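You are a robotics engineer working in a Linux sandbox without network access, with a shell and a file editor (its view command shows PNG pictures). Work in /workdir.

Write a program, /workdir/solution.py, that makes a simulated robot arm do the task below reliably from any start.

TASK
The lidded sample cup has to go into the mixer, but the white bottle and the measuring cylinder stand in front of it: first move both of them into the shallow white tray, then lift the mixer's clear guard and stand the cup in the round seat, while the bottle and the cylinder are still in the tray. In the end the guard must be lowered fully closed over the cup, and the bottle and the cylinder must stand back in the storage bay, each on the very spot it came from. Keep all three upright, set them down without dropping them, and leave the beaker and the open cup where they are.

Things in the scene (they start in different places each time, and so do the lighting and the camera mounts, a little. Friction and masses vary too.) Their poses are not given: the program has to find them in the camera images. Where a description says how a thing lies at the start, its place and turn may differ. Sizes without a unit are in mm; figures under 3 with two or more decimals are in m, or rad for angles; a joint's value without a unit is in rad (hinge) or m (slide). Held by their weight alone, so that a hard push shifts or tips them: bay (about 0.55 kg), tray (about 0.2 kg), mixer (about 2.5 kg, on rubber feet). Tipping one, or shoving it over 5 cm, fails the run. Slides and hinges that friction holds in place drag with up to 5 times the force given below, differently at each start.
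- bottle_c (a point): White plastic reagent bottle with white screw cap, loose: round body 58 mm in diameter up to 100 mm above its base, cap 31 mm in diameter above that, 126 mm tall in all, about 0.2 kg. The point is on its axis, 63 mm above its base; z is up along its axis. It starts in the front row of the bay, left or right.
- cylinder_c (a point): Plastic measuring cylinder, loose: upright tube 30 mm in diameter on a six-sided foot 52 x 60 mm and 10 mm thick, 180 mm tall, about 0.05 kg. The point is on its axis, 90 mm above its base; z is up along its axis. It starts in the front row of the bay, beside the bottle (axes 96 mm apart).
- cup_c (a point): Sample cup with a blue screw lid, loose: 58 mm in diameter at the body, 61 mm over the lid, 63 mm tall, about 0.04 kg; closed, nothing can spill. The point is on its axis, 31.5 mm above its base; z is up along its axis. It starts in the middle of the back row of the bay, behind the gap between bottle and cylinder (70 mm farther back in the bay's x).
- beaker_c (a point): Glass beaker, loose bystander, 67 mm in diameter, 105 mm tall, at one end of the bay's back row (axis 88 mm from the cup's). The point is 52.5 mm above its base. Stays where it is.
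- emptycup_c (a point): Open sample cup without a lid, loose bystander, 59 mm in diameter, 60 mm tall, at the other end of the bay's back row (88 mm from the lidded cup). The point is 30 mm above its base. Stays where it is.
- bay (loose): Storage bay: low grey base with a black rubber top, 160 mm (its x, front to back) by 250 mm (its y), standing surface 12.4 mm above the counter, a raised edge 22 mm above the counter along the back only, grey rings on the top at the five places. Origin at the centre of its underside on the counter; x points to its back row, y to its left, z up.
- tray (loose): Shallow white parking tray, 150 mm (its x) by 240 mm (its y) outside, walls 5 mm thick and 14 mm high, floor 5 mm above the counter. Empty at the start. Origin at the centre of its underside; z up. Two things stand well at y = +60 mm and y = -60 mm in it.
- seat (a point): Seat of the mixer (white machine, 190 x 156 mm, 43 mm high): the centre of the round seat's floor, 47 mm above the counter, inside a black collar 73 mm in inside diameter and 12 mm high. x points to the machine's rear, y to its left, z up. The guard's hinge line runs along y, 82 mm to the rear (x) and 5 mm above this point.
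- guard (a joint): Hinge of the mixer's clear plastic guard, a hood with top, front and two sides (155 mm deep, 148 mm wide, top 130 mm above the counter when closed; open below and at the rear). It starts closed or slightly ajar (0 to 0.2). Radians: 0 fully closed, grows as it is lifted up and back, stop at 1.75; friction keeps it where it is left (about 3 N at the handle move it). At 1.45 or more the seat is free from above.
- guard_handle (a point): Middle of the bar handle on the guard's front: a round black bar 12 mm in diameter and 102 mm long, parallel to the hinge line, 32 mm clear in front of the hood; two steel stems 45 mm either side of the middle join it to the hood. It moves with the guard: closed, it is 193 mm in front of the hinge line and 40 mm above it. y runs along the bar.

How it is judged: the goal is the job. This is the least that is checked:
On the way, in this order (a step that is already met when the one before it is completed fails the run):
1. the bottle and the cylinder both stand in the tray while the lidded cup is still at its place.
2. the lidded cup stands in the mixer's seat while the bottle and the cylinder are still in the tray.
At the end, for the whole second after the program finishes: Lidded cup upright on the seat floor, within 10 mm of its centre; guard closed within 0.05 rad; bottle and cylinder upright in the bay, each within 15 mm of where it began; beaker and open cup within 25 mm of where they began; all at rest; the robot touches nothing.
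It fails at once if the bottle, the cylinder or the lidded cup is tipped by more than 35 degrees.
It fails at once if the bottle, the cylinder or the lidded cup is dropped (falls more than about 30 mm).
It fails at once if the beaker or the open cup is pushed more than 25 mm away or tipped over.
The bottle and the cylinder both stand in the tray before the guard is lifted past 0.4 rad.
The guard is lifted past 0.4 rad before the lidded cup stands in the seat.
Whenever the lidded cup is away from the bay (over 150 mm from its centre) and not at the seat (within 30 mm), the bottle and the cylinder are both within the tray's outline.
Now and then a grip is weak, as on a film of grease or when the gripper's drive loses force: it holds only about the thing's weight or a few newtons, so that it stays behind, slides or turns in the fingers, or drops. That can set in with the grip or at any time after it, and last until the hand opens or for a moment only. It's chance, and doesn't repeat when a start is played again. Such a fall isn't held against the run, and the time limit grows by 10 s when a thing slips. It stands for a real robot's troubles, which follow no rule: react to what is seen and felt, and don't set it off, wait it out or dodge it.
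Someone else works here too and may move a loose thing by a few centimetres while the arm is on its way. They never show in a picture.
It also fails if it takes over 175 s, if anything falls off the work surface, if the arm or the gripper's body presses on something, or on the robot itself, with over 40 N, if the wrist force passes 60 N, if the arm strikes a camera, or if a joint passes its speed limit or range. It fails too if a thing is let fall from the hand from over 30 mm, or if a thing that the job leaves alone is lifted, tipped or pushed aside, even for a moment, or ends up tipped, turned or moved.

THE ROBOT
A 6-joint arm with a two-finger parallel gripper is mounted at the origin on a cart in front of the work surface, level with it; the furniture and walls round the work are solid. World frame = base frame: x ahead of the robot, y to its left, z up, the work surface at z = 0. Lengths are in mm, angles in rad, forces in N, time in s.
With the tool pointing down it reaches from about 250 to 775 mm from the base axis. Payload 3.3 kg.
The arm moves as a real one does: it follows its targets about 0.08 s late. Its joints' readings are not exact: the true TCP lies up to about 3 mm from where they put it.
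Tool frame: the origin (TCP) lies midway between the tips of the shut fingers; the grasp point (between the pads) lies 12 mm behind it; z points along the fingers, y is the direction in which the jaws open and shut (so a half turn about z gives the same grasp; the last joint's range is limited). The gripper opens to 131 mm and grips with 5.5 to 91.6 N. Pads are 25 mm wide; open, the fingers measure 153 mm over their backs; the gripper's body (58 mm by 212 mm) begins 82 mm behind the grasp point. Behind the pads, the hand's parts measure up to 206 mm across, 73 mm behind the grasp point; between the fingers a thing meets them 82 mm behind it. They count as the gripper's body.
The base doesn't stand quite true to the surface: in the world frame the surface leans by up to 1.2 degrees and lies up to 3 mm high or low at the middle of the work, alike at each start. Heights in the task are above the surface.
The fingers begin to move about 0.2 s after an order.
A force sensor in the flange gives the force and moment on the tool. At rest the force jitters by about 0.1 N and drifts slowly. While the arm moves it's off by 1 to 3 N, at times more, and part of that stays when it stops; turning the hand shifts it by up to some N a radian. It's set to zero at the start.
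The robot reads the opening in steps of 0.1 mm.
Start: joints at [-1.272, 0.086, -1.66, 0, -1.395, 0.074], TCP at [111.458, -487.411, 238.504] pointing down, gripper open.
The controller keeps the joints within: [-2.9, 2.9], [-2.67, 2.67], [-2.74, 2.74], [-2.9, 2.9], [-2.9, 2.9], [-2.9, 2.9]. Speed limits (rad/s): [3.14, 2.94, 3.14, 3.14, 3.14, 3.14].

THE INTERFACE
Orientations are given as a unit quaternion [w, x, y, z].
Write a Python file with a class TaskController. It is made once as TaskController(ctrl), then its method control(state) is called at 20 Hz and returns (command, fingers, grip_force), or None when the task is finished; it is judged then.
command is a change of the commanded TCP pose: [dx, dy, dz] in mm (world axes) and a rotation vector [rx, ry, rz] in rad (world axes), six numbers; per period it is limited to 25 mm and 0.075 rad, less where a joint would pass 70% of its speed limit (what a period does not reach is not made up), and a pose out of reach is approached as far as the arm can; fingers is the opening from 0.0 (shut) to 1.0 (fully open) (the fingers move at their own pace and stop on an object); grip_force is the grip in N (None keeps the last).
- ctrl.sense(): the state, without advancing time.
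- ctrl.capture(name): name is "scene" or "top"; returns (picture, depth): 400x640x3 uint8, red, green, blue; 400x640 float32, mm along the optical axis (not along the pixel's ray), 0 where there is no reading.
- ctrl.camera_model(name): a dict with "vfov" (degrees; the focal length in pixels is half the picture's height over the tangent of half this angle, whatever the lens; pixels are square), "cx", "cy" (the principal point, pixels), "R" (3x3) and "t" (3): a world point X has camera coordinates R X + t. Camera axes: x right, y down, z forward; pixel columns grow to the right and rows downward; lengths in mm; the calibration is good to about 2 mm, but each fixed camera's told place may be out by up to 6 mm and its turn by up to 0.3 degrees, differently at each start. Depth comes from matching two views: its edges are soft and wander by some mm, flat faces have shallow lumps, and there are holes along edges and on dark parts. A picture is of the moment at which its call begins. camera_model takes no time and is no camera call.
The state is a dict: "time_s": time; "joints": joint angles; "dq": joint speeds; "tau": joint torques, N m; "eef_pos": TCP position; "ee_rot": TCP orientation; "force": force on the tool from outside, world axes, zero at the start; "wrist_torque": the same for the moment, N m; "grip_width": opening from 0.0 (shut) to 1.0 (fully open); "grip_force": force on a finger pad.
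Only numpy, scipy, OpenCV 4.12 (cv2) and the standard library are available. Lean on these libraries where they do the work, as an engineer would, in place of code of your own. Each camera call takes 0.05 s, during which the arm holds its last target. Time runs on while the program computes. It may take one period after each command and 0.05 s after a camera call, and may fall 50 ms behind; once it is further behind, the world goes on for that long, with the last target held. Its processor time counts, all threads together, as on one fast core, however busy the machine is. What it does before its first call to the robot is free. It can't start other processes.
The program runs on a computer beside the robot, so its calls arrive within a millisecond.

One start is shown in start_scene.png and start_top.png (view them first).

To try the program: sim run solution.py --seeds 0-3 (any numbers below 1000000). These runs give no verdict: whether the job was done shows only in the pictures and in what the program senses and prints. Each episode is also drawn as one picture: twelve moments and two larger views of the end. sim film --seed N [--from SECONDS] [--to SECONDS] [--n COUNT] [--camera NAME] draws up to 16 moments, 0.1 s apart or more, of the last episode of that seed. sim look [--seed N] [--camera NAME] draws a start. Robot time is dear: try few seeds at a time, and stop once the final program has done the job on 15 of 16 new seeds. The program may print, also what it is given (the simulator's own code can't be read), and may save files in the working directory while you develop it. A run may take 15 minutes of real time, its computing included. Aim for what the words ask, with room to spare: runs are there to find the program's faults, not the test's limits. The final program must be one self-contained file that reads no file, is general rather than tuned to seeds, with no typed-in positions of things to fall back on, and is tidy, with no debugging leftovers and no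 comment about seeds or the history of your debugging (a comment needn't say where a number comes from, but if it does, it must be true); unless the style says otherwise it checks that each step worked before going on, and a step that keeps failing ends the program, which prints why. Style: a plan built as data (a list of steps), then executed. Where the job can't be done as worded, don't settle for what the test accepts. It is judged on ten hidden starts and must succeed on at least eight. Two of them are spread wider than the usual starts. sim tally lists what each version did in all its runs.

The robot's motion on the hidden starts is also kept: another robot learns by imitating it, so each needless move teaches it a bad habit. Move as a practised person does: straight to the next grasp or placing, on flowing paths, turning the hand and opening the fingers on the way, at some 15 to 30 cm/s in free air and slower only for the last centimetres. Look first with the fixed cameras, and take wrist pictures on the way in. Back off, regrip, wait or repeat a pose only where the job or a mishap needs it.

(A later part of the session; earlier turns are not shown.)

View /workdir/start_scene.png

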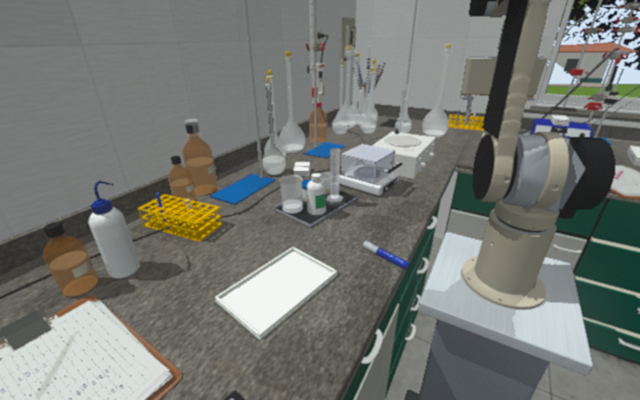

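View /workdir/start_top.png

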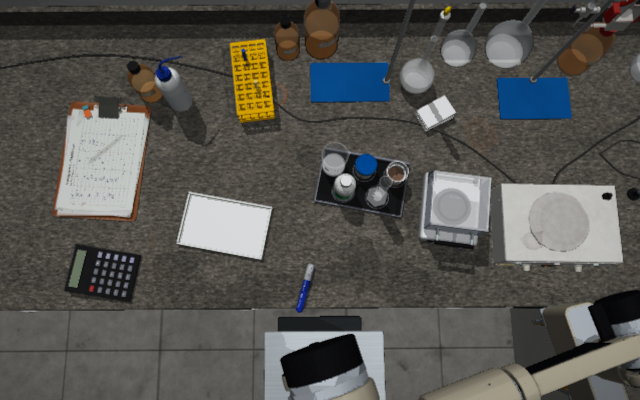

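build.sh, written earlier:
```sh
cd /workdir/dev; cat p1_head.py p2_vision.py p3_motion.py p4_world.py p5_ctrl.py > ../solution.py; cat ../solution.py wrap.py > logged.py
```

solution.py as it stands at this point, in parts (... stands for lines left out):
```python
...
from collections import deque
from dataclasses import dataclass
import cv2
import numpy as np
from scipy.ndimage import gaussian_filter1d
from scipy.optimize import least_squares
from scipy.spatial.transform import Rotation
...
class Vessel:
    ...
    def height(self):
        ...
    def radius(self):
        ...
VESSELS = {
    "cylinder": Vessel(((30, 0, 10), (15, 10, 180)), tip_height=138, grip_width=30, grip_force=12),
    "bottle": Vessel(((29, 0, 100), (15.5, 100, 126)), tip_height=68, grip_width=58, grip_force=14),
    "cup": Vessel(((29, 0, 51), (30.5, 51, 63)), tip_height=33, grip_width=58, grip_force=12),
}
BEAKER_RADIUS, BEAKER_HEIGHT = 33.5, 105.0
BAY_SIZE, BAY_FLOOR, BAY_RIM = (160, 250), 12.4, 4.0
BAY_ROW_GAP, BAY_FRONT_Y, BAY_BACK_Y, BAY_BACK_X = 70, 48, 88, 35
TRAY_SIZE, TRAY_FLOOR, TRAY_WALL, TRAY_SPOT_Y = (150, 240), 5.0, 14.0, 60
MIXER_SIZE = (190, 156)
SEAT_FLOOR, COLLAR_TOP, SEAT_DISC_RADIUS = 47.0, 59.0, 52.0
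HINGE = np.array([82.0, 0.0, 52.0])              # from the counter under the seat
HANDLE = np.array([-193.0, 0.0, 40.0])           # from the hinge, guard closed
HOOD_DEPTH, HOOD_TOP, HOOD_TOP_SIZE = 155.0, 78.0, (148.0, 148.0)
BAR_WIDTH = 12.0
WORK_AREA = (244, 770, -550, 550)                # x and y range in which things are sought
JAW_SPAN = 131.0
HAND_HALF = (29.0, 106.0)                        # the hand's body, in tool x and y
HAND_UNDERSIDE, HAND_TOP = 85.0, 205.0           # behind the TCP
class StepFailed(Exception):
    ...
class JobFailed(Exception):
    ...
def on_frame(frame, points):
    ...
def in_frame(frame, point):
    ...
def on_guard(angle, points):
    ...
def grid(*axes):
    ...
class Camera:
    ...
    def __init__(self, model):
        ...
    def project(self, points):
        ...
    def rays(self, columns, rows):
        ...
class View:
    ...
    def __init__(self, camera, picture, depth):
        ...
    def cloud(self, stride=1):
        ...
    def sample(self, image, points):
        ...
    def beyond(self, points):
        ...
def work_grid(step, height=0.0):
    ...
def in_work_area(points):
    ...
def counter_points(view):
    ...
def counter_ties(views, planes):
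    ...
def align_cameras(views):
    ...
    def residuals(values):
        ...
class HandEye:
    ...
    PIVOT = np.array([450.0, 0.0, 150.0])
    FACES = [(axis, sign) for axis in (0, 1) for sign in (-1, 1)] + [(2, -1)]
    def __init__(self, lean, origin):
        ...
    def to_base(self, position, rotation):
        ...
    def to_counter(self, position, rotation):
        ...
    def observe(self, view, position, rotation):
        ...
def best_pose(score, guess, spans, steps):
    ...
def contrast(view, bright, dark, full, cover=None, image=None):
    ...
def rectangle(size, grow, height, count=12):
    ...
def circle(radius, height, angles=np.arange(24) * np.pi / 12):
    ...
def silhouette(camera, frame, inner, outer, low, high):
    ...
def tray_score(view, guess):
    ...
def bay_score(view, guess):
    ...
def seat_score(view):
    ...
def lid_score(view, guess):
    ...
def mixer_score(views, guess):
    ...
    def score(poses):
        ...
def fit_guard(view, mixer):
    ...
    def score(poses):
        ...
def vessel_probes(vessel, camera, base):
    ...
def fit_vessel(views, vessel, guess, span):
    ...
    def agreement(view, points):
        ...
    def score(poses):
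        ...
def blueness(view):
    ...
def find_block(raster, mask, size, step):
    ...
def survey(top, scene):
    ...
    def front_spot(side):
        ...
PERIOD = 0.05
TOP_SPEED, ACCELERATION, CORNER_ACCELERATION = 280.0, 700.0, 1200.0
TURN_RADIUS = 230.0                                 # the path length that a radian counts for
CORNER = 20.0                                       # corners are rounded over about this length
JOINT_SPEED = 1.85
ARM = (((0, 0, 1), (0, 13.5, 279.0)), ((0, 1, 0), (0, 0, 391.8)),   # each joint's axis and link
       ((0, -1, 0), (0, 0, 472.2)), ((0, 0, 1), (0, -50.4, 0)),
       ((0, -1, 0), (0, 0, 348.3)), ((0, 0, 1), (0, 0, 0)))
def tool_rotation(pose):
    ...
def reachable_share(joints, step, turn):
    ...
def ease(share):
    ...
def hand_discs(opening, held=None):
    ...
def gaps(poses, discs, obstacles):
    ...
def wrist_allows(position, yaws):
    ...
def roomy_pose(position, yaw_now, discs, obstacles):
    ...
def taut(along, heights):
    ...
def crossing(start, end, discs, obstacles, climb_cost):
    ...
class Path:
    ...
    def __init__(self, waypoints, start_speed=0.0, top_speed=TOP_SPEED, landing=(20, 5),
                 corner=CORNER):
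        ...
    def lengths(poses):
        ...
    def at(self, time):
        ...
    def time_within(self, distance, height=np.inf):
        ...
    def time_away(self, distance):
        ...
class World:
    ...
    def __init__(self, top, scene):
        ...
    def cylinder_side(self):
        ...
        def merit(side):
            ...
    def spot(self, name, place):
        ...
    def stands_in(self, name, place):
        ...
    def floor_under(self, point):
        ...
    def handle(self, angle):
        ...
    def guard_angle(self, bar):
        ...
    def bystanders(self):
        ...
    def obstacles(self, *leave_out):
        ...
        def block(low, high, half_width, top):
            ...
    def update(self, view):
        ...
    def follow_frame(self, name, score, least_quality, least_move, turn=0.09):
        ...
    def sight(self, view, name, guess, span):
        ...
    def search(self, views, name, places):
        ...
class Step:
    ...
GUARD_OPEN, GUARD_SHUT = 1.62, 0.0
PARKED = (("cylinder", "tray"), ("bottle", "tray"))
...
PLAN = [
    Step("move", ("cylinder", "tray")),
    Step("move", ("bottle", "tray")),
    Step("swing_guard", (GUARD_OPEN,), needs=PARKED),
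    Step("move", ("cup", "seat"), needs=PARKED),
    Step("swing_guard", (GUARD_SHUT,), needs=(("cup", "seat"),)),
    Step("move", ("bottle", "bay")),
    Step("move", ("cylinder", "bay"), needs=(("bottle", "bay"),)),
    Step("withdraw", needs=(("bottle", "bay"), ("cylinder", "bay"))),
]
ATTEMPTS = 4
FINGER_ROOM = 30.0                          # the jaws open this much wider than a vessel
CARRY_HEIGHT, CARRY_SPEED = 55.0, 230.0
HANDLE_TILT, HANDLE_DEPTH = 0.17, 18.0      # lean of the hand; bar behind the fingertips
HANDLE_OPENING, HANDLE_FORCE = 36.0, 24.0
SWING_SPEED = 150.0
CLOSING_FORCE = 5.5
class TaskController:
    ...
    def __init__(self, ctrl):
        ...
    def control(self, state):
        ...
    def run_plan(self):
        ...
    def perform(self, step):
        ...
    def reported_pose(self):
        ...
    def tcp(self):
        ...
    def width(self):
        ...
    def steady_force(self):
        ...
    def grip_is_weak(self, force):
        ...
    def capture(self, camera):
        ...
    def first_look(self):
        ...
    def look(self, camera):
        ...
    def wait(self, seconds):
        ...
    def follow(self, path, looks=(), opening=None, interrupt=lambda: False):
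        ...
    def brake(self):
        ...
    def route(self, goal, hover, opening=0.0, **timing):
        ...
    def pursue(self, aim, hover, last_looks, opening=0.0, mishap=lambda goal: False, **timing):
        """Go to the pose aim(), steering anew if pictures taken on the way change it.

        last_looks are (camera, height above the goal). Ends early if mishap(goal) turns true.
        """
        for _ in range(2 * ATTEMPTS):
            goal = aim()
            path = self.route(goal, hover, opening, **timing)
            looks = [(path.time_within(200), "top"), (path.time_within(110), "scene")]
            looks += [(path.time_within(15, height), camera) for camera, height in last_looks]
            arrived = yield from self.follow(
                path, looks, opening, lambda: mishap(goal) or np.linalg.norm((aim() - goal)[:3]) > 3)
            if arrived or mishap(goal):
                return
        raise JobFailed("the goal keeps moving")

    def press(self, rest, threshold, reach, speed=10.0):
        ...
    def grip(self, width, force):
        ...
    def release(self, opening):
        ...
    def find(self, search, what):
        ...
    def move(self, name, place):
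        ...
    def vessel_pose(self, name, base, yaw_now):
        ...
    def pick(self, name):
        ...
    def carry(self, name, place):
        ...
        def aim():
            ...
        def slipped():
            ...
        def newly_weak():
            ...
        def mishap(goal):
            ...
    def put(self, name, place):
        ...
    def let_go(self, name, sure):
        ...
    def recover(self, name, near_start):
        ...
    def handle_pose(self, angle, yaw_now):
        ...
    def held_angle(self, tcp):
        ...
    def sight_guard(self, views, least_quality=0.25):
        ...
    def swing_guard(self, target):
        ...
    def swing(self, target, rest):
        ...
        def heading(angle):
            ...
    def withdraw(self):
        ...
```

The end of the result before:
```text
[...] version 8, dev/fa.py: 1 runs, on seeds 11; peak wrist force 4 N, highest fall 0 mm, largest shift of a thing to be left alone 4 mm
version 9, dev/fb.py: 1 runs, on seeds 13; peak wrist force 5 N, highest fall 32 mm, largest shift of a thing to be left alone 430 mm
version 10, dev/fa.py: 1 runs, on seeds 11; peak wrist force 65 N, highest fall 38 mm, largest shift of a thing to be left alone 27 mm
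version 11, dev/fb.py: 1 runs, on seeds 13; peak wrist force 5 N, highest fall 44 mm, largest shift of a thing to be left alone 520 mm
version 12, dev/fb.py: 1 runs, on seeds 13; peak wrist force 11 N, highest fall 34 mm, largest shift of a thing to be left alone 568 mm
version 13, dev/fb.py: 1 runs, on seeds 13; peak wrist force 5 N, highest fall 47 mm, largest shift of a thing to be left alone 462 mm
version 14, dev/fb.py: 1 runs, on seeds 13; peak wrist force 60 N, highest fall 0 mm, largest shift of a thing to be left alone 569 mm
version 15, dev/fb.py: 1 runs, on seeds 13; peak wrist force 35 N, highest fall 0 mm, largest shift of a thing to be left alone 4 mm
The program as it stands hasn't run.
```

```bash
cd /workdir; sed -n 335,700p solution.py
```

```bash
cd /workdir; sed -n 700,1020p solution.py
```

```text

def circle(radius, height, angles=np.arange(24) * np.pi / 12):
    return np.c_[radius * np.cos(angles), radius * np.sin(angles),
                 np.full(len(angles), height)].astype("f4")


def silhouette(camera, frame, inner, outer, low, high):
    """Put pairs of points on a low body's outline: at its foot on the near side, else its top."""
    toward = in_frame(frame, camera.centre) - inner
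    near = ((outer - inner) * toward).sum(1) > 0
    inner[:, 2] = outer[:, 2] = np.where(near, low, high)
    return inner, outer


def tray_score(view, guess):
    """A score for frames of the tray: it is lighter than the counter round it."""
    inner, outer = silhouette(view.camera, guess, rectangle(TRAY_SIZE, -4, 0),
                              rectangle(TRAY_SIZE, 4, 0), 0, TRAY_WALL)
    return lambda poses: contrast(view, on_frame(poses[:, None], inner),
                                  on_frame(poses[:, None], outer), 0.6, cover=45)


def bay_score(view, guess):
    """A score for frames of the bay: its rim is lighter than its black top."""
    rim, top = (rectangle(BAY_SIZE, grow, BAY_FLOOR) for grow in (-BAY_RIM / 2, -BAY_RIM - 3))
    return lambda poses: contrast(view, on_frame(poses[:, None], rim),
                                  on_frame(poses[:, None], top), 0.4, cover=45)


def seat_score(view):
    """A score for frames of the mixer: the disc round the seat is darker than the housing."""
    outer, inner = (circle(SEAT_DISC_RADIUS + grow, SEAT_FLOOR) for grow in (3, -3))
    return lambda poses: contrast(view, on_frame(poses[:, None], outer),
                                  on_frame(poses[:, None], inner), 0.8, cover=45)


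def lid_score(view, guess):
    """A score for base points of the cup: its lid is blue."""
    radius, low, high = VESSELS["cup"].sections[-1]
    inner, outer = silhouette(view.camera, (*guess[:2], 0), circle(radius - 4, 0),
                              circle(radius + 4, 0), low, high)
    blue = blueness(view)
    return lambda poses: contrast(view, poses[:, None] + inner, poses[:, None] + outer, 0.8,
                                  image=blue)


def mixer_score(views, guess):
    """A score for (x, y, yaw, guard angle) with the guard down: seat disc, hood top and bar."""
    top = views[0]
    hood_middle = np.array([HOOD_TOP_SIZE[0] / 2 - HOOD_DEPTH, 0, 0], "f4")
    hood = [rectangle(HOOD_TOP_SIZE, grow, HOOD_TOP, 8) + hood_middle for grow in (-2.5, 2.5)]
    disc = [circle(SEAT_DISC_RADIUS + grow, SEAT_FLOOR) for grow in (3, -3)]
    bar = np.tile(grid([0], np.linspace(-36, 36, 6), [0]) + HANDLE, (2, 1)).astype("f4")
    along = on_frame((0, 0, guess[2]), (0, 1, 0))

    def score(poses):
        frames, angles = poses[:, None, :3], poses[:, None, 3]
        total = contrast(top, *(on_frame(frames, points) for points in disc), 0.12)
        total += contrast(top, *(on_frame(frames, on_guard(angles, edge)) for edge in hood), 0.6)
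        axis = on_frame(frames, on_guard(angles, bar))
        for view in views:
            across = np.cross(view.camera.centre - axis[0, 0], along)
            beside = np.repeat([[-1], [1]], 6, 0) * across / np.linalg.norm(across)
            total += 0.5 * contrast(view, axis + 9 * beside, axis + 3 * beside, 0.7)
        return total / (2 + 0.5 * len(views))

    return score


def fit_guard(view, mixer):
    """The guard's angle, from the depth of the hood's faces, and how well they fit."""
    depths, widths = np.linspace(-145, -25, 7), np.linspace(-62, 62, 5)
    heights = np.linspace(8, HOOD_TOP - 8, 5)
    side = np.sign(in_frame(mixer, view.camera.centre)[1]) * HOOD_TOP_SIZE[1] / 2
    faces = np.concatenate([grid(depths, widths, [HOOD_TOP]), grid([-HOOD_DEPTH], widths, heights),
                            grid(depths, [side], heights)])

    def score(poses):
        gap = np.nan_to_num(view.beyond(on_frame(mixer, on_guard(poses, faces))), nan=-999)
        return (1 / (1 + (gap / 6) ** 2) - (gap > 20)).mean(-1)

    pose, quality = best_pose(score, [0.85], [0.95], [0.03])
    return pose[0], quality


def vessel_probes(vessel, camera, base):
    """Points on the part of a vessel that a camera sees, and points just outside its outline."""
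    if camera.overhead:
        radius, _, high = vessel.sections[-1]
        solid = [circle(share * radius, high - 2) for share in (0.3, 0.7)]
        if vessel.radius > radius + 10:
            solid.append(circle(vessel.radius - 6, vessel.sections[-1][1] - 6))
        return np.concatenate(solid), circle(vessel.radius + 12, high - 20)
    facing = np.arctan2(camera.centre[1] - base[1], camera.centre[0] - base[0])
    solid, clear = [], []
    for radius, low, high in vessel.sections:
        for height in np.arange(high - 14, max(low, 25), -10):
            solid.append(circle(radius, height, facing + np.linspace(-0.8, 0.8, 5)))
            clear += [circle(radius + gap, height, facing + np.array([-np.pi / 2, np.pi / 2]))
                      for gap in (2, 5, 9)]
    return np.concatenate(solid), np.concatenate(clear)


def fit_vessel(views, vessel, guess, span):
    """Base point of an upright vessel near guess, from depth, and how well the best view fits."""
    probes = [vessel_probes(vessel, view.camera, guess) for view in views]

    def agreement(view, points):
        gap = np.nan_to_num(view.beyond(points), nan=-999)
        return 1 / (1 + (gap / 8) ** 2), gap

    def score(poses):
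        total = 0
        for view, (solid, clear) in zip(views, probes):
            fits, gap = agreement(view, poses[:, None] + solid)
            total += (fits + 0.3 * (gap < -40)).mean(-1)
            gap = agreement(view, poses[:, None] + clear)[1]
            total -= 0.5 * (np.abs(gap) < 35).mean(-1)
        return total

    pose = best_pose(score, guess, (span, span, 0), (4, 4, 1))[0]
    return pose, max(float(agreement(view, pose + solid[None])[0].mean())
                     for view, (solid, _) in zip(views, probes))


def blueness(view):
    """From 0 to 1 for each pixel: how much it has the lid's colour."""
    red, _, blue = cv2.split(view.picture.astype("f4"))
    return np.clip((blue - red) / (blue + red + 20) / 0.55, 0, 1)


def find_block(raster, mask, size, step):
    """The frame (x, y, yaw) in which a rectangle is most filled by mask and least surrounded."""
    half = int(np.hypot(*size) / 2 / step) + 6
    offsets = grid(*[np.arange(-half, half + 1) * step] * 2, [0])
    best = (-np.inf, None)
    for yaw in np.arange(-0.8, 0.81, 0.1):
        outside = (np.abs(on_frame((0, 0, -yaw), offsets)[:, :2]) - np.divide(size, 2)).max(1)
        kernel = (outside < 0) - 1.5 * ((outside > 4) & (outside < 24))
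        fit = cv2.filter2D(mask.astype("f4"), -1, kernel.reshape(2 * half + 1, -1),
                           borderType=cv2.BORDER_REPLICATE)
        _, score, _, (column, row) = cv2.minMaxLoc(fit)
        if score > best[0]:
            best = (score, np.r_[raster[row, column, :2], yaw])
    return best[1]


def survey(top, scene):
    """Find everything in the first pair of pictures: the frames and the vessels' base points."""
    step = 6.0
    raster = work_grid(step, TRAY_FLOOR)
    light = top.sample(top.light, raster)
    white = (light > np.median(light) + 0.35) & (np.abs(top.beyond(raster)) < 18)
    guess = find_block(raster, white, TRAY_SIZE, step)
    tray, tray_quality = best_pose(tray_score(top, guess), guess, (24, 24, 0.13), (3, 3, 0.03))

    raster = work_grid(step, HINGE[2] + HOOD_TOP + 8)
    hood = find_block(raster, np.abs(top.beyond(raster)) < 28, HOOD_TOP_SIZE, step)
    guess = (*on_frame(hood, (-12, 0, 0))[:2], hood[2], 0.1)
    mixer, mixer_quality = best_pose(mixer_score((top, scene), guess), guess,
                                     (16, 12, 0.13, 0.11), (4, 4, 0.04, 0.05))

    cup = VESSELS["cup"]
    raster = work_grid(step, BAY_FLOOR + cup.height)
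    lid = top.sample(blueness(top), raster) * (np.abs(top.beyond(raster)) < 20)
    column, row = cv2.minMaxLoc(cv2.blur(lid, (9, 9)))[3]
    guess = (*raster[row, column, :2], BAY_FLOOR)
    lid, lid_quality = best_pose(lid_score(top, guess), guess, (12, 12, 0), (3, 3, 1))

    guesses = [(*on_frame((*lid[:2], yaw), (-BAY_BACK_X, 0, 0))[:2], yaw)
               for yaw in np.arange(-0.8, 0.81, 0.02)]
    frames = np.array(guesses)[:, None]
    dark = top.sample(top.light, on_frame(frames, rectangle(BAY_SIZE, -12, BAY_FLOOR)))
    outside = top.sample(top.light, on_frame(frames, rectangle(BAY_SIZE, 6, BAY_FLOOR)))
    guess = guesses[np.tanh((outside - dark) / 0.5).mean(1).argmax()]
    bay, bay_quality = best_pose(bay_score(top, guess), guess, (10, 10, 0.11), (2, 2, 0.02))

    def front_spot(side):
        return on_frame(bay, (BAY_BACK_X - BAY_ROW_GAP, side * BAY_FRONT_Y, BAY_FLOOR))

    bottle, cylinder = max(((fit_vessel((top, scene), VESSELS["bottle"], front_spot(side), 12),
                             fit_vessel((scene,), VESSELS["cylinder"], front_spot(-side), 12))
                            for side in (-1, 1)), key=lambda fits: fits[0][1] + fits[1][1])
    qualities = {"tray": tray_quality, "mixer": mixer_quality, "cup": lid_quality,
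                 "bay": bay_quality, "bottle": bottle[1], "cylinder": cylinder[1]}
    frames = {"tray": tray, "bay": bay, "mixer": mixer[:3]}
    bases = {"cup": lid, "bottle": bottle[0], "cylinder": cylinder[0]}
    return frames, bases, mixer[3], qualities


# ---------------------------------------------------------------- paths
# A hand pose is (x, y, z, yaw, tilt about x, tilt about y); with no tilt the tool points down.

PERIOD = 0.05
TOP_SPEED, ACCELERATION, CORNER_ACCELERATION = 280.0, 700.0, 1200.0
TURN_RADIUS = 230.0                                 # the path length that a radian counts for
CORNER = 20.0                                       # corners are rounded over about this length
JOINT_SPEED = 1.85
ARM = (((0, 0, 1), (0, 13.5, 279.0)), ((0, 1, 0), (0, 0, 391.8)),   # each joint's axis and link
       ((0, -1, 0), (0, 0, 472.2)), ((0, 0, 1), (0, -50.4, 0)),
       ((0, -1, 0), (0, 0, 348.3)), ((0, 0, 1), (0, 0, 0)))


def tool_rotation(pose):
    return (Rotation.from_rotvec([pose[4], pose[5], 0])
            * Rotation.from_euler("xz", [np.pi, pose[3]]))


def reachable_share(joints, step, turn):
    """The share of a change of pose that the arm's controller will carry out in one period."""
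    frame, point, axes, points = np.eye(3), np.zeros(3), [], []
    for angle, (axis, link) in zip(joints, ARM):
        axes.append(frame @ axis)
        points.append(point)
        frame = frame @ Rotation.from_rotvec(angle * np.array(axis)).as_matrix()
        point = point + frame @ link
    jacobian = np.c_[np.cross(axes, point - np.array(points)), axes].T
    joint_steps = np.linalg.lstsq(jacobian, np.r_[step, turn], rcond=None)[0]
    return 1 / max(1, np.linalg.norm(step) / 24, np.linalg.norm(turn) / 0.072,
                   np.abs(joint_steps).max() / (JOINT_SPEED * PERIOD))


def ease(share):
    share = np.clip(share, 0, 1)
    return share * share * (3 - 2 * share)


def hand_discs(opening, held=None):
    """The hand from above as discs (tool x, tool y, radius, underside above the TCP)."""
    discs = [(0, y, 32, HAND_UNDERSIDE) for y in np.linspace(-80, 80, 5)]
    discs += [(x, y, 7, 0) for x in (-6, 6) for y in (-opening / 2 - 6, opening / 2 + 6)]
    if held:
        discs.append((0, 0, held.radius, -held.tip_height))
    return np.array(discs, "f4")


def gaps(poses, discs, obstacles):
    """The level gap from each disc of the hand to each obstacle, for a stack of poses.

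    An obstacle is a rounded block (x, y, yaw, half length, half width, rounding, top).
    """
    centres = on_frame(poses[..., None, [0, 1, 3]], discs)[..., None, :]
    x, y = centres[..., 0] - obstacles[:, 0], centres[..., 1] - obstacles[:, 1]
    cos, sin = np.cos(obstacles[:, 2]), np.sin(obstacles[:, 2])
    along = np.maximum(np.abs(cos * x + sin * y) - obstacles[:, 3], 0)
    across = np.maximum(np.abs(cos * y - sin * x) - obstacles[:, 4], 0)
    return np.sqrt(along ** 2 + across ** 2) - obstacles[:, 5] - discs[:, 2, None]


def wrist_allows(position, yaws):
    """Whether the last joint stays well within its range at these yaws."""
    return np.abs(np.arctan2(position[1], position[0]) - yaws) < 2.4


def roomy_pose(position, yaw_now, discs, obstacles):
    """The hand pose at a position that leaves room round the hand with the least turning."""
    yaws = yaw_now + np.arange(-30, 31) * 0.1
    poses = grid(*position[:, None], yaws[wrist_allows(position, yaws)], [0], [0])
    beside = position[2] + discs[:, 3, None] < obstacles[:, 6] + 20
    room = np.where(beside, gaps(poses, discs, obstacles), np.inf).min((1, 2))
    if room.max() < 2:
        raise JobFailed("there is no room for the hand")
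    return poses[(np.minimum(room, 24) - 3 * np.abs(poses[:, 3] - yaw_now)).argmax()]


def taut(along, heights):
    """The lowest line over the heights that sags nowhere."""
    hull = []
    for point in zip(along, heights):
        while len(hull) > 1 and ((hull[-1][1] - hull[-2][1]) * (point[0] - hull[-2][0])
                                 <= (point[1] - hull[-2][1]) * (hull[-1][0] - hull[-2][0])):
            hull.pop()
        hull.append(point)
    return np.interp(along, *zip(*hull))


def crossing(start, end, discs, obstacles, climb_cost):
    """Poses along the best bow from start to end, no lower than they are, clear of obstacles."""
    share = np.linspace(0, 1, 28)[:, None]
    chord = end[:2] - start[:2]
    length = np.linalg.norm(chord)
    bows = np.array([0, 0.15, 0.3, 0.5, 0.75, -0.45]) * min(length + 100, 450)
    pulls = grid((1 / 3, 0.1, -0.1), bows)
    pulls = pulls[:, :1] * chord, pulls[:, 1:] * (-1, 0)
    first, second = start[:2] + pulls[0] + pulls[1], end[:2] - pulls[0] + pulls[1]
    first, second = (points[:, None] for points in
                     (np.repeat(first, len(first), 0), np.tile(second, (len(second), 1))))
    curves = ((1 - share) ** 3 * start[:2] + 3 * (1 - share) ** 2 * share * first
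              + 3 * (1 - share) * share ** 2 * second + share ** 3 * end[:2])
    ahead, reach = curves[..., 0], np.linalg.norm(curves, axis=2)
    trespass = (np.maximum(min(290, start[0], end[0]) - ahead.min(1), 0)
                + np.maximum(min(320, *reach[0, [0, -1]]) - reach.min(1), 0)
                + np.maximum(ahead.max(1) - max(start[0], end[0]) - 40, 0))
    curves = curves[trespass < trespass.min() + 1]
    along = np.cumsum(np.linalg.norm(np.diff(curves, axis=1, prepend=curves[:, :1]), axis=2)
                      + 1e-3, axis=1)
    total = along[:, -1:]
    poses = start + ease(along / total)[..., None] * (end - start)
    poses[..., :2] = curves
    margin = np.minimum(8 + 0.25 * np.minimum(along, total - along), 28)
    near = gaps(poses.astype("f4"), discs, obstacles) < margin[..., None, None]
    heights = np.where(near, obstacles[:, 6] + 25 - discs[:, 3, None], 0).max((2, 3))
    heights[:, [0, -1]] = np.maximum(heights[:, [0, -1]], (start[2], end[2]))
    best = (total[:, 0] + climb_cost * heights.max(1)).argmin()
    heights = np.maximum.reduce([np.r_[heights[best, 0], heights[best, :-1]], heights[best],
                                 np.r_[heights[best, 1:], heights[best, -1]]])
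    poses[best, :, 2] = taut(along[best], heights)
    return poses[best]


class Path:
    """Waypoints joined into one smooth motion that slows in corners and near its ends."""

    def __init__(self, waypoints, start_speed=0.0, top_speed=TOP_SPEED, landing=(20, 5),
                 corner=CORNER):
        """landing: the speed at the end, and how much faster the hand is per mm before it."""
        waypoints = np.array(waypoints)
        along = np.r_[0, np.cumsum(self.lengths(waypoints) + 1e-6)]
        stations = np.linspace(0, along[-1], int(along[-1] / 2) + 4)
        poses = np.stack([np.interp(stations, along, values) for values in waypoints.T], 1)
        pad = int(4 * corner / 2) + 1
        poses = np.pad(poses, ((pad, pad), (0, 0)), "reflect", reflect_type="odd")
        self.poses = gaussian_filter1d(poses, corner / 2, axis=0)[pad:-pad]
        lengths = self.lengths(self.poses) + 1e-6
        along = np.r_[0, np.cumsum(lengths)]
        remaining = along[-1] - along
        heading = np.gradient(self.poses[:, :3], along, axis=0)
        bend = np.linalg.norm(np.gradient(heading, along, axis=0), axis=1) + 1e-9
        speed = np.minimum(np.sqrt(CORNER_ACCELERATION / bend), top_speed)
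        speed = np.minimum(speed, landing[0] + landing[1] * remaining)
        speed = np.minimum(speed, max(start_speed, 15) + 8 * along)
        for order, reach in ((slice(None), along), (slice(None, None, -1), remaining[::-1])):
            gain = 2 * ACCELERATION * reach
            speed[order] = np.sqrt(np.minimum.accumulate(speed[order] ** 2 - gain) + gain)
        self.times = np.r_[0, np.cumsum(2 * lengths / (speed[1:] + speed[:-1]))]
        self.duration = self.times[-1]

    @staticmethod
    def lengths(poses):
        """The length of each leg; turning the hand or its last joint counts as distance too."""
        steps = np.diff(poses, axis=0)
        wrist = np.diff(np.arctan2(poses[:, 1], poses[:, 0])) - steps[:, 3]
        turn = np.maximum(np.linalg.norm(steps[:, 3:], axis=1), 0.85 * np.abs(wrist))
        return (np.linalg.norm(steps[:, :3], axis=1) ** 4 + (TURN_RADIUS * turn) ** 4) ** 0.25

    def at(self, time):
        return np.array([np.interp(time, self.times, values) for values in self.poses.T])

    def time_within(self, distance, height=np.inf):
        """When the hand comes within a level distance, and a height, of the path's end."""
        offsets = self.poses - self.poses[-1]
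        outside = (np.hypot(offsets[:, 0], offsets[:, 1]) > distance) | (offsets[:, 2] > height)
        return self.times[outside].max(initial=0)

    def time_away(self, distance):
        """When the hand first is a level distance from the path's start."""
        offsets = self.poses - self.poses[0]
        return self.times[np.hypot(offsets[:, 0], offsets[:, 1]) > distance].min(
            initial=self.duration / 2)


# ---------------------------------------------------------------- what is known of the scene

class World:
    """The frames of tray, bay and mixer, the guard's angle and the base points of the vessels."""
```

```text

    def __init__(self, top, scene):
        self.frames, self.bases, self.guard, qualities = survey(top, scene)
        missing = [name for name, quality in qualities.items() if quality < 0.22]
        if missing:
            raise JobFailed("cannot find the " + " or the ".join(missing))
        self.homes = {name: in_frame(self.frames["bay"], base) for name, base in self.bases.items()}
        self.held = None
        side = self.cylinder_side()
        self.parking = {"cylinder": side * TRAY_SPOT_Y, "bottle": -side * TRAY_SPOT_Y}

    def cylinder_side(self):
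        """The half of the tray in which the tall cylinder is least in the hand's way.

        It keeps clear of where the hand works at the mixer and, after that, of the bottle's path.
        """
        def merit(side):
            spot = on_frame(self.frames["tray"], (0, side * TRAY_SPOT_Y, 0))
            x, y, _ = in_frame(self.frames["mixer"], spot)
            room = np.hypot(x - np.clip(x, -260, 60), y)
            return 3 * min(room, 200) + np.linalg.norm(spot - self.bases["bottle"])

        return max((-1, 1), key=merit)

    def spot(self, name, place):
        """Where the base of a vessel goes in a place."""
        if place == "tray":
            return on_frame(self.frames["tray"], (0, self.parking[name], TRAY_FLOOR))
        if place == "bay":
            return on_frame(self.frames["bay"], self.homes[name])
        return on_frame(self.frames["mixer"], (0, 0, SEAT_FLOOR))

    def stands_in(self, name, place):
        base = self.bases[name]
        if place == "tray":
            room = np.divide(TRAY_SIZE, 2) - VESSELS[name].radius
            return bool((np.abs(in_frame(self.frames["tray"], base)[:2]) < room).all())
        return bool(np.linalg.norm(base - self.spot(name, place)) < 10)

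    def floor_under(self, point):
        """The height of what a vessel at this place would stand on."""
        for name, size, floor in (("tray", TRAY_SIZE, TRAY_FLOOR), ("bay", BAY_SIZE, BAY_FLOOR),
                                  ("mixer", MIXER_SIZE, SEAT_FLOOR)):
            if (np.abs(in_frame(self.frames[name], point)[:2]) < np.divide(size, 2)).all():
                return floor
        return 0.0

    def handle(self, angle):
        return on_frame(self.frames["mixer"], on_guard(angle, HANDLE))

    def guard_angle(self, bar):
        """The guard's angle when its bar is at this point."""
        x, _, z = in_frame(self.frames["mixer"], bar) - HINGE
        return np.arctan2(z, -x) - np.arctan2(HANDLE[2], -HANDLE[0])

    def bystanders(self):
        return on_frame(self.frames["bay"], grid([BAY_BACK_X], (-BAY_BACK_Y, BAY_BACK_Y), [0]))

    def obstacles(self, *leave_out):
        """The things as the rounded blocks that gaps() takes."""
        mixer = self.frames["mixer"]

        def block(low, high, half_width, top):
            middle = on_frame(mixer, ((low + high) / 2, 0, 0))
            return (*middle[:2], mixer[2], (high - low) / 2, half_width, 0, top)

        hood = on_guard(self.guard, grid((-HOOD_DEPTH, 0.0), [0], (0, HOOD_TOP)))
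        bar = on_guard(self.guard, HANDLE)
        blocks = {"mixer": [block(-105, 95, MIXER_SIZE[1] / 2, COLLAR_TOP)],
                  "guard": [block(hood[:, 0].min(), hood[:, 0].max(), 74, hood[:, 2].max()),
                            block(bar[0] - 6, bar[0] + 6, 51, bar[2] + 6)],
                  # The open cup is given as much room as the beaker.
                  "bystanders": [(*base[:2], 0, 0, 0, BEAKER_RADIUS, BAY_FLOOR + BEAKER_HEIGHT)
                                 for base in self.bystanders()]}
        for name, base in self.bases.items():
            blocks[name] = [(*base[:2], 0, 0, 0, radius, base[2] + high)
                            for radius, _, high in VESSELS[name].sections]
        return np.array([row for name, rows in blocks.items() if name not in leave_out
                         for row in rows], "f4")

    def update(self, view):
        """Follow whatever this view shows to have moved."""
        overhead = view.camera.overhead
        for name, score in (("tray", tray_score), ("bay", bay_score)):
            self.follow_frame(name, score(view, self.frames[name]),
                              *((0.3, 8) if overhead else (0.45, 16)))
        mixer = self.frames["mixer"]
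        if overhead and self.guard > 1:
            self.follow_frame("mixer", seat_score(view), 0.55, 0, turn=0)
        elif overhead:
            score = mixer_score([view], mixer)
            self.follow_frame("mixer", lambda poses: score(np.insert(poses, 3, self.guard, 1)),
                              0.5, 5, turn=0)
        for name, base in self.bases.items():
            if name != self.held:
                found, quality = self.sight(view, name, base, 48)
                least_move = (2 if name == "cup" else 10) if overhead else 5
                if quality > 0.6 and np.linalg.norm(found - base) > least_move:
                    self.bases[name] = found

    def follow_frame(self, name, score, least_quality, least_move, turn=0.09):
        frame = self.frames[name]
        now = score(frame[None])[0]
        span = 6 if now > 0.45 else 52
        found, quality = best_pose(score, frame, (span, span, turn), (4, 4, 0.08))
        move = np.linalg.norm((found - frame) * (1, 1, 100))
        if quality > max(least_quality, now + 0.03 + 0.004 * move) and move > least_move:
            self.frames[name] = found

    def sight(self, view, name, guess, span):
        """The base point near guess at which a view shows a vessel, and how well it does."""
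        if name == "cup":
            found, quality = best_pose(lid_score(view, guess), guess, (span, span, 0), (4, 4, 1))
            lid = found + circle(14, VESSELS[name].height)[None]
            if np.mean(np.abs(view.beyond(lid)) < 22) < 0.5:
                return guess, 0.0   # blue, but not at that distance
        elif name == "cylinder" and view.camera.overhead:
            return guess, 0.0       # from above, its thin open tube gives no usable depth
        else:
            found, quality = fit_vessel([view], VESSELS[name], guess, span)
        others = [base for other, base in self.bases.items() if other not in (name, self.held)]
        apart = np.linalg.norm((np.r_[others, self.bystanders()] - found)[:, :2], axis=1).min()
        return found, quality if apart > 40 else 0.0

    def search(self, views, name, places):
        """Look for a vessel standing on any surface near some points; returns whether it does."""
        finds = [self.sight(view, name, np.r_[place[:2], floor], 90)
                 for view in views for place in places
                 for floor in (0.0, TRAY_FLOOR, BAY_FLOOR, SEAT_FLOOR)]
        finds = [(quality, base) for base, quality in finds
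                 if quality > 0.55 and base[2] == self.floor_under(base)]
        if finds:
            self.bases[name] = max(finds, key=lambda find: find[0])[1]
        return bool(finds)


# ---------------------------------------------------------------- the plan

@dataclass(frozen=True)
class Step:
    """A skill of TaskController, its arguments, and the (vessel, place) pairs it relies on."""
    skill: str
    arguments: tuple = ()
    needs: tuple = ()


GUARD_OPEN, GUARD_SHUT = 1.62, 0.0
PARKED = (("cylinder", "tray"), ("bottle", "tray"))

# The tall cylinder leaves the bay first and comes back last, so that it is never in the hand's way.
PLAN = [
    Step("move", ("cylinder", "tray")),
    Step("move", ("bottle", "tray")),
    Step("swing_guard", (GUARD_OPEN,), needs=PARKED),
    Step("move", ("cup", "seat"), needs=PARKED),
    Step("swing_guard", (GUARD_SHUT,), needs=(("cup", "seat"),)),
    Step("move", ("bottle", "bay")),
    Step("move", ("cylinder", "bay"), needs=(("bottle", "bay"),)),
    Step("withdraw", needs=(("bottle", "bay"), ("cylinder", "bay"))),
]

ATTEMPTS = 4
FINGER_ROOM = 30.0                          # the jaws open this much wider than a vessel
CARRY_HEIGHT, CARRY_SPEED = 55.0, 230.0
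HANDLE_TILT, HANDLE_DEPTH = 0.17, 18.0      # lean of the hand; bar behind the fingertips
HANDLE_OPENING, HANDLE_FORCE = 36.0, 24.0
SWING_SPEED = 150.0
CLOSING_FORCE = 5.5


class TaskController:
    """Runs PLAN. The skills and motions are generators that yield once a period."""

    def __init__(self, ctrl):
        self.ctrl = ctrl
        self.state = ctrl.sense()
        self.cameras = {name: Camera(ctrl.camera_model(name)) for name in ("top", "scene")}
        self.hand_eye = self.world = None
        self.pose = None                    # the wanted hand pose
        self.velocity = np.zeros(3)
        self.sent = self.reported_pose()    # the arm's target, in the base frame
        self.slack = np.zeros(3)            # fades out, so that a new calibration makes no jerk
        self.clear_above = 0.0              # the hand backs off to this height before it crosses
        self.opening, self.grip_force = JAW_SPAN, None
        self.forces, self.pad_forces = deque(maxlen=8), deque(maxlen=2)
        self.job = self.run_plan()

    def control(self, state):
        self.state = state
        self.forces.append(state["force"])
        self.pad_forces.append(state["grip_force"])
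        try:
            next(self.job)
        except StopIteration:
            return None
        except JobFailed as reason:
            print("Stopped:", reason)
            return None
        self.slack *= 0.7
        position, rotation = self.hand_eye.to_base(self.pose[:3], tool_rotation(self.pose))
        step = position + self.slack - self.sent[0]
        turn = (rotation * self.sent[1].inv()).as_rotvec()
        share = reachable_share(state["joints"], step, turn)
        step, turn = share * step, share * turn
        self.sent = self.sent[0] + step, Rotation.from_rotvec(turn) * self.sent[1]
        return np.r_[step, turn], self.opening / JAW_SPAN, self.grip_force

    def run_plan(self):
        self.first_look()
        for step in PLAN:
            yield from self.perform(step)

    def perform(self, step):
        """Put right what a step relies on, then try it until it has worked."""
        label = " ".join(map(str, (step.skill, *step.arguments)))
        for _ in range(ATTEMPTS):
            for need in step.needs:
                if not self.world.stands_in(*need):
                    print(f"{label}: the {need[0]} is not on its spot in the {need[1]}")
                    yield from self.perform(Step("move", need))
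            try:
                yield from getattr(self, step.skill)(*step.arguments)
                return
            except StepFailed as reason:
                print(f"{label}: {reason}")
        raise JobFailed(f"'{label}' failed {ATTEMPTS} times")

    # ------------------------------------------------------------ senses

    def reported_pose(self):
        return self.state["eef_pos"], Rotation.from_quat(self.state["ee_rot"], scalar_first=True)

    def tcp(self):
        return self.hand_eye.to_counter(*self.reported_pose())[0]

    def width(self):
        return self.state["grip_width"] * JAW_SPAN

    def steady_force(self):
        """The force on the hand a moment ago; the sensor's offset wanders, so changes count."""
        return np.median(list(self.forces)[:5], axis=0)

    def grip_is_weak(self, force):
        return max(self.pad_forces) < 0.4 * force

    def capture(self, camera):
        self.state = self.ctrl.sense()
        return View(self.cameras[camera], *self.ctrl.capture(camera))

    def first_look(self):
        views = self.capture("top"), self.capture("scene")
        self.hand_eye = HandEye(*align_cameras(views))
        position, rotation = self.hand_eye.to_counter(*self.sent)
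        heading, pointing = rotation.apply([[1, 0, 0], [0, 0, 1]])
        self.pose = np.r_[position, np.arctan2(heading[1], heading[0]), pointing[1], -pointing[0]]
        self.world = World(*views)

    def look(self, camera):
        """Take a picture; refine the calibration and follow whatever has moved."""
        view = self.capture(camera)
        before = self.hand_eye.to_base(self.pose[:3], Rotation.identity())[0]
        self.hand_eye.observe(view, *self.reported_pose())
        self.slack += before - self.hand_eye.to_base(self.pose[:3], Rotation.identity())[0]
        self.world.update(view)
        return view

    # ------------------------------------------------------------ motions

    def wait(self, seconds):
        for _ in range(round(seconds / PERIOD)):
            yield

    def follow(self, path, looks=(), opening=None, interrupt=lambda: False):
        """Run along a path, taking looks (time, camera) and setting the opening on the way.

        Returns whether the end was reached, which it is not if interrupt() turns true.
        """
        looks = deque(sorted(look for look in looks if look[0] > 0))
        time, look_due, away = 0.0, False, path.time_away(25)
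        while time < path.duration:
            # The arm holds its target during a picture; the steps either side make up for that.
            if look_due:
                self.look(looks.popleft()[1])
                time, look_due = time + 1.5 * PERIOD, False
            else:
                look_due = bool(looks) and time + 2 * PERIOD >= looks[0][0]
                time += 1.5 * PERIOD if look_due else PERIOD
            if interrupt():
                return False
            if time > away:
                self.opening, self.clear_above = opening or self.opening, 0.0
            self.pose = path.at(time)
            self.velocity = (path.at(time + PERIOD) - self.pose)[:3] / PERIOD
            yield
        return True

    def brake(self):
        """Come to rest quickly, and go no lower than the hand is now."""
        self.pose[2], self.velocity[2] = max(self.pose[2], self.tcp()[2]), 0.0
        while np.linalg.norm(self.velocity) > 25:
            self.velocity *= 0.4
            self.pose[:3] += self.velocity * PERIOD
            yield
        self.velocity = np.zeros(3)

    def route(self, goal, hover, opening=0.0, **timing):
        """A path that backs off, crosses clear of everything and comes down on goal from hover."""
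        onward = self.pose + np.r_[0.1 * self.velocity[:2], 0, 0, 0, 0]
        start, end, held = onward.copy(), goal.copy(), self.world.held
        start[:3] -= tool_rotation(start).apply((0, 0, max(self.clear_above - start[2], 0)))
        if np.linalg.norm((goal - start)[:2]) < 60:
            hover = np.clip(start[2] - goal[2], 0.7 * hover, hover)
        end[:3] -= tool_rotation(goal).apply((0, 0, hover))
        discs = hand_discs(max(self.width(), opening), VESSELS.get(held))
        over = crossing(start, end, discs, self.world.obstacles(held), 5 if held else 1.2)
        return Path([self.pose, onward, start, *over, end, goal],
                    np.linalg.norm(self.velocity), **timing)

    def pursue(self, aim, hover, last_looks, opening=0.0, mishap=lambda goal: False, **timing):
        """Go to the pose aim(), steering anew if pictures taken on the way change it.
```

```bash
cd /workdir; python3 - <<'E'
p='dev/p3_motion.py'; s=open(p).read()
s=s.replace('''top_speed=TOP_SPEED, landing=(20, 5),
                 corner=CORNER):''','''top_speed=TOP_SPEED, landing=(20, 5)):''')
s=s.replace("pad = int(4 * corner / 2) + 1","pad = int(4 * CORNER / 2) + 1").replace("gaussian_filter1d(poses, corner / 2,","gaussian_filter1d(poses, CORNER / 2,")
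open(p,'w').write(s)
p='dev/p5_ctrl.py'; s=open(p).read()
old='''            arrived = yield from self.follow(
                path, looks, opening, lambda: mishap(goal) or np.linalg.norm((aim() - goal)[:3]) > 3)
'''
new='''            arrived = yield from self.follow(
                path, looks, opening,
                interrupt=lambda: mishap(goal) or np.linalg.norm((aim() - goal)[:3]) > 3)
'''
assert old in s
open(p,'w').write(s.replace(old,new))
E
sh dev/build.sh; awk 'length>100' solution.py; grep -n corner solution.py; cat dev/wrap.py; cat dev/ev.py | head -60; sim run dev/logged.py --seeds 25,28,50 2>&1 | tail -30
```

```text
531:CORNER = 20.0                                       # corners are rounded over about this length
646:    """Waypoints joined into one smooth motion that slows in corners and near its ends."""

import pickle, time as _t, os
_Base = TaskController
class TaskController(_Base):
    def __init__(s, ctrl):
        s.L=[]; s.pics=[]; s.note=None; s.ev=[]
        s.models={n:ctrl.camera_model(n) for n in ("top","scene")}
        super().__init__(ctrl)
    def capture(s,cam):
        v=super().capture(cam); s.pics.append((cam,s.state,v.picture,v.raw_depth)); return v
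    def look(s,cam):
        w=s.world; b={k:np.array(v) for k,v in {**w.frames,**w.bases}.items()}
        r=super().look(cam)
        for k,v in {**w.frames,**w.bases}.items():
            if np.abs(v-b[k]).max()>1.5: print('   [%.1f] %s saw %s moved'%(s.state['time_s'],cam,k),(v-b[k]).round(2))
        s.ev.append((s.state['time_s'],cam,(),s.hand_eye.correction.copy()))
        return r
    def grip(s,w,f):
        p=s.pose.copy(); r=yield from super().grip(w,f)
        if np.abs(p-s.pose).max()>.1: print('   centred',(s.pose-p)[:3].round(1))
        return r
    def control(s,st):
        t0=_t.process_time(); s.note=None
        try: c=super().control(st)
        except Exception:
            import traceback; print(traceback.format_exc()); c=None
        s.L.append(dict(st=st,pose=s.pose.copy(),tcp=s.hand_eye.to_counter(st['eef_pos'],Rotation.identity())[0],sent=s.sent[0],op=s.opening,note=s.note,cpu=_t.process_time()-t0,guard=s.world.guard))
        if c is None:
            s.capture('top'); s.capture('scene')
            n='%04d'%(int.from_bytes(os.urandom(2))%10000); print('   log',n,'handeye',(s.hand_eye.correction*[1,1,1,1e3,1e3,1e3]).round(1))
            pickle.dump(dict(L=s.L,pics=[(a,b,cv2.imencode('.jpg',c,[1,98,cv2.IMWRITE_JPEG_SAMPLING_FACTOR,0x111111])[1],cv2.imencode('.png',(d*2).clip(0,65000).astype('u2'))[1]) for a,b,c,d in s.pics],ev=s.ev,models=s.models,frames=s.world.frames,bases=s.world.bases),open(f'/workdir/runs/r{n}.pkl','wb'))
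        return c
from t4 import *
from t1 import draw
R=[]
for n in sys.argv[1:]:
    d=load(n); V,he=views(d); F,B,ang,q=survey(*V[:2]); m=F['mixer']; top,sc=V[-2:]; L=d['L']
    o=n+' '
    for k in ('bottle','cylinder'):
        a,qa=fit_vessel([V[1]],VESSELS[k],B[k],8); a=a if qa>.7 else B[k]
        b,qb=max((fit_vessel([v],VESSELS[k],B[k],24) for v in ([sc] if k=='cylinder' else [v for v in V[-14:] if not v.camera.overhead][:3]+[sc])),key=lambda f:f[1]); o+='%s %4.1f(%.2f) '%(k[:3],np.linalg.norm(b-a),qb)
    p,q=max((best_pose(mixer_score([t,sc],m),(*m,0),(8,8,.04,.06),(2,2,.02,.02)) for t in [v for v in V[-14:] if v.camera.overhead]),key=lambda f:f[1])
    s=np.r_[p[:2],47]; c,qc=max((best_pose(lid_score(t,s),s,(14,14,0),(2,2,1)) for t in [v for v in V[-14:] if v.camera.overhead]),key=lambda f:f[1])
    o+='mixer %4.1f guard %.3f cup-seat %s(%.2f) '%(np.linalg.norm(p[:2]-m[:2]),p[3],(c-s)[:2],qc)
    b2=max((best_pose(bay_score(t,F['bay']),F['bay'],(8,8,.03),(2,2,.02)) for t in [v for v in V[-14:] if v.camera.overhead]),key=lambda f:f[1])[0]; o+='bay %.1f '%np.linalg.norm((b2-F['bay'])[:2])
    o+='j6 %.2f'%max(abs(l['st']['joints'][5]) for l in L)
    g=np.array([l['st']['grip_force'] for l in L]); op=np.array([l['op'] for l in L])
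    dips=[round(L[i]['st']['time_s'],1) for i in range(4,len(L)) if op[i]==0 and g[i]<7 and g[i-4:i].max()>11 and op[i-8]==0]
    print(o,'dips',dips,'cpu %.3f'%max(l['cpu'] for l in L[1:]))
    S=[B[k]+circle(VESSELS[k].sections[-1][0],VESSELS[k].height) for k in ('bottle','cylinder')]
    R.append(np.hstack([draw(sc,S,(*F['bay'][:2],90),75,2),draw(sc,[],(*m[:2],70),75,2),draw(top,[],(*m[:2],70),50,3)]))
if len(R)%2: R.append(R[0]*0)
cv2.imwrite('/workdir/m.png',np.vstack([np.hstack(R[i:i+2]) for i in range(0,len(R),2)]))
seed 25: ran (53.19 s, 0.49 s of it while the program computed)
  peaks (forces smoothed over 0.04 s; joint_speed as a share of its limit): {'wrist_N': 17.87, 'joint_speed': 0.51}
  printed:
       [7.9] scene saw cylinder moved [-4.19  3.61  0.  ]
       centred [-0.7 -0.1 -0.1]
       [24.5] top saw mixer moved [-1.93  0.74  0.  ]
       centred [2.4 0.4 0.4]
       [50.5] scene saw cylinder moved [-3.79 -4.15  0.  ]
       log 0223 handeye [ 4.3  2.4  3.5  1.7 -1.6 -3.1]
seed 28: ran (53.47 s, 0.52 s of it while the program computed)
  peaks (forces smoothed over 0.04 s; joint_speed as a share of its limit): {'wrist_N': 19.82, 'joint_speed': 0.44}
  printed:
       [11.0] scene saw cylinder moved [-1.44 -4.86  0.  ]
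       [12.2] top saw cup moved [ 2.19 -1.28  0.  ]
       [14.4] top saw cup moved [-1.72  1.7   0.  ]
       [22.1] scene saw bottle moved [-3.79 -3.84  0.  ]
       [23.5] top saw mixer moved [1.62 1.29 0.  ]
       log 3985 handeye [ 1.  -6.3  2.3 -0.3 -1.3 -1.4]
seed 50: ran (53.38 s, 0.48 s of it while the program computed)
  peaks (forces smoothed over 0.04 s; joint_speed as a share of its limit): {'wrist_N': 17.98, 'joint_speed': 0.38}
  printed:
       [16.4] scene saw bottle moved [0.94 6.25 0.  ]
       centred [-1.4  0.1 -0.2]
       [28.5] scene saw cylinder moved [1.48 4.8  0.  ]
       centred [ 0.6 -0.   0.1]
       log 1121 handeye [ 2.3 -1.5  2.1  1.7 -1.4 -1.4]
seed 25 drawn, picture: /workdir/pics/film_87_25.png
seed 28 drawn, picture: /workdir/pics/film_87_28.png
seed 50 drawn, picture: /workdir/pics/film_87_50.png
3 run
```

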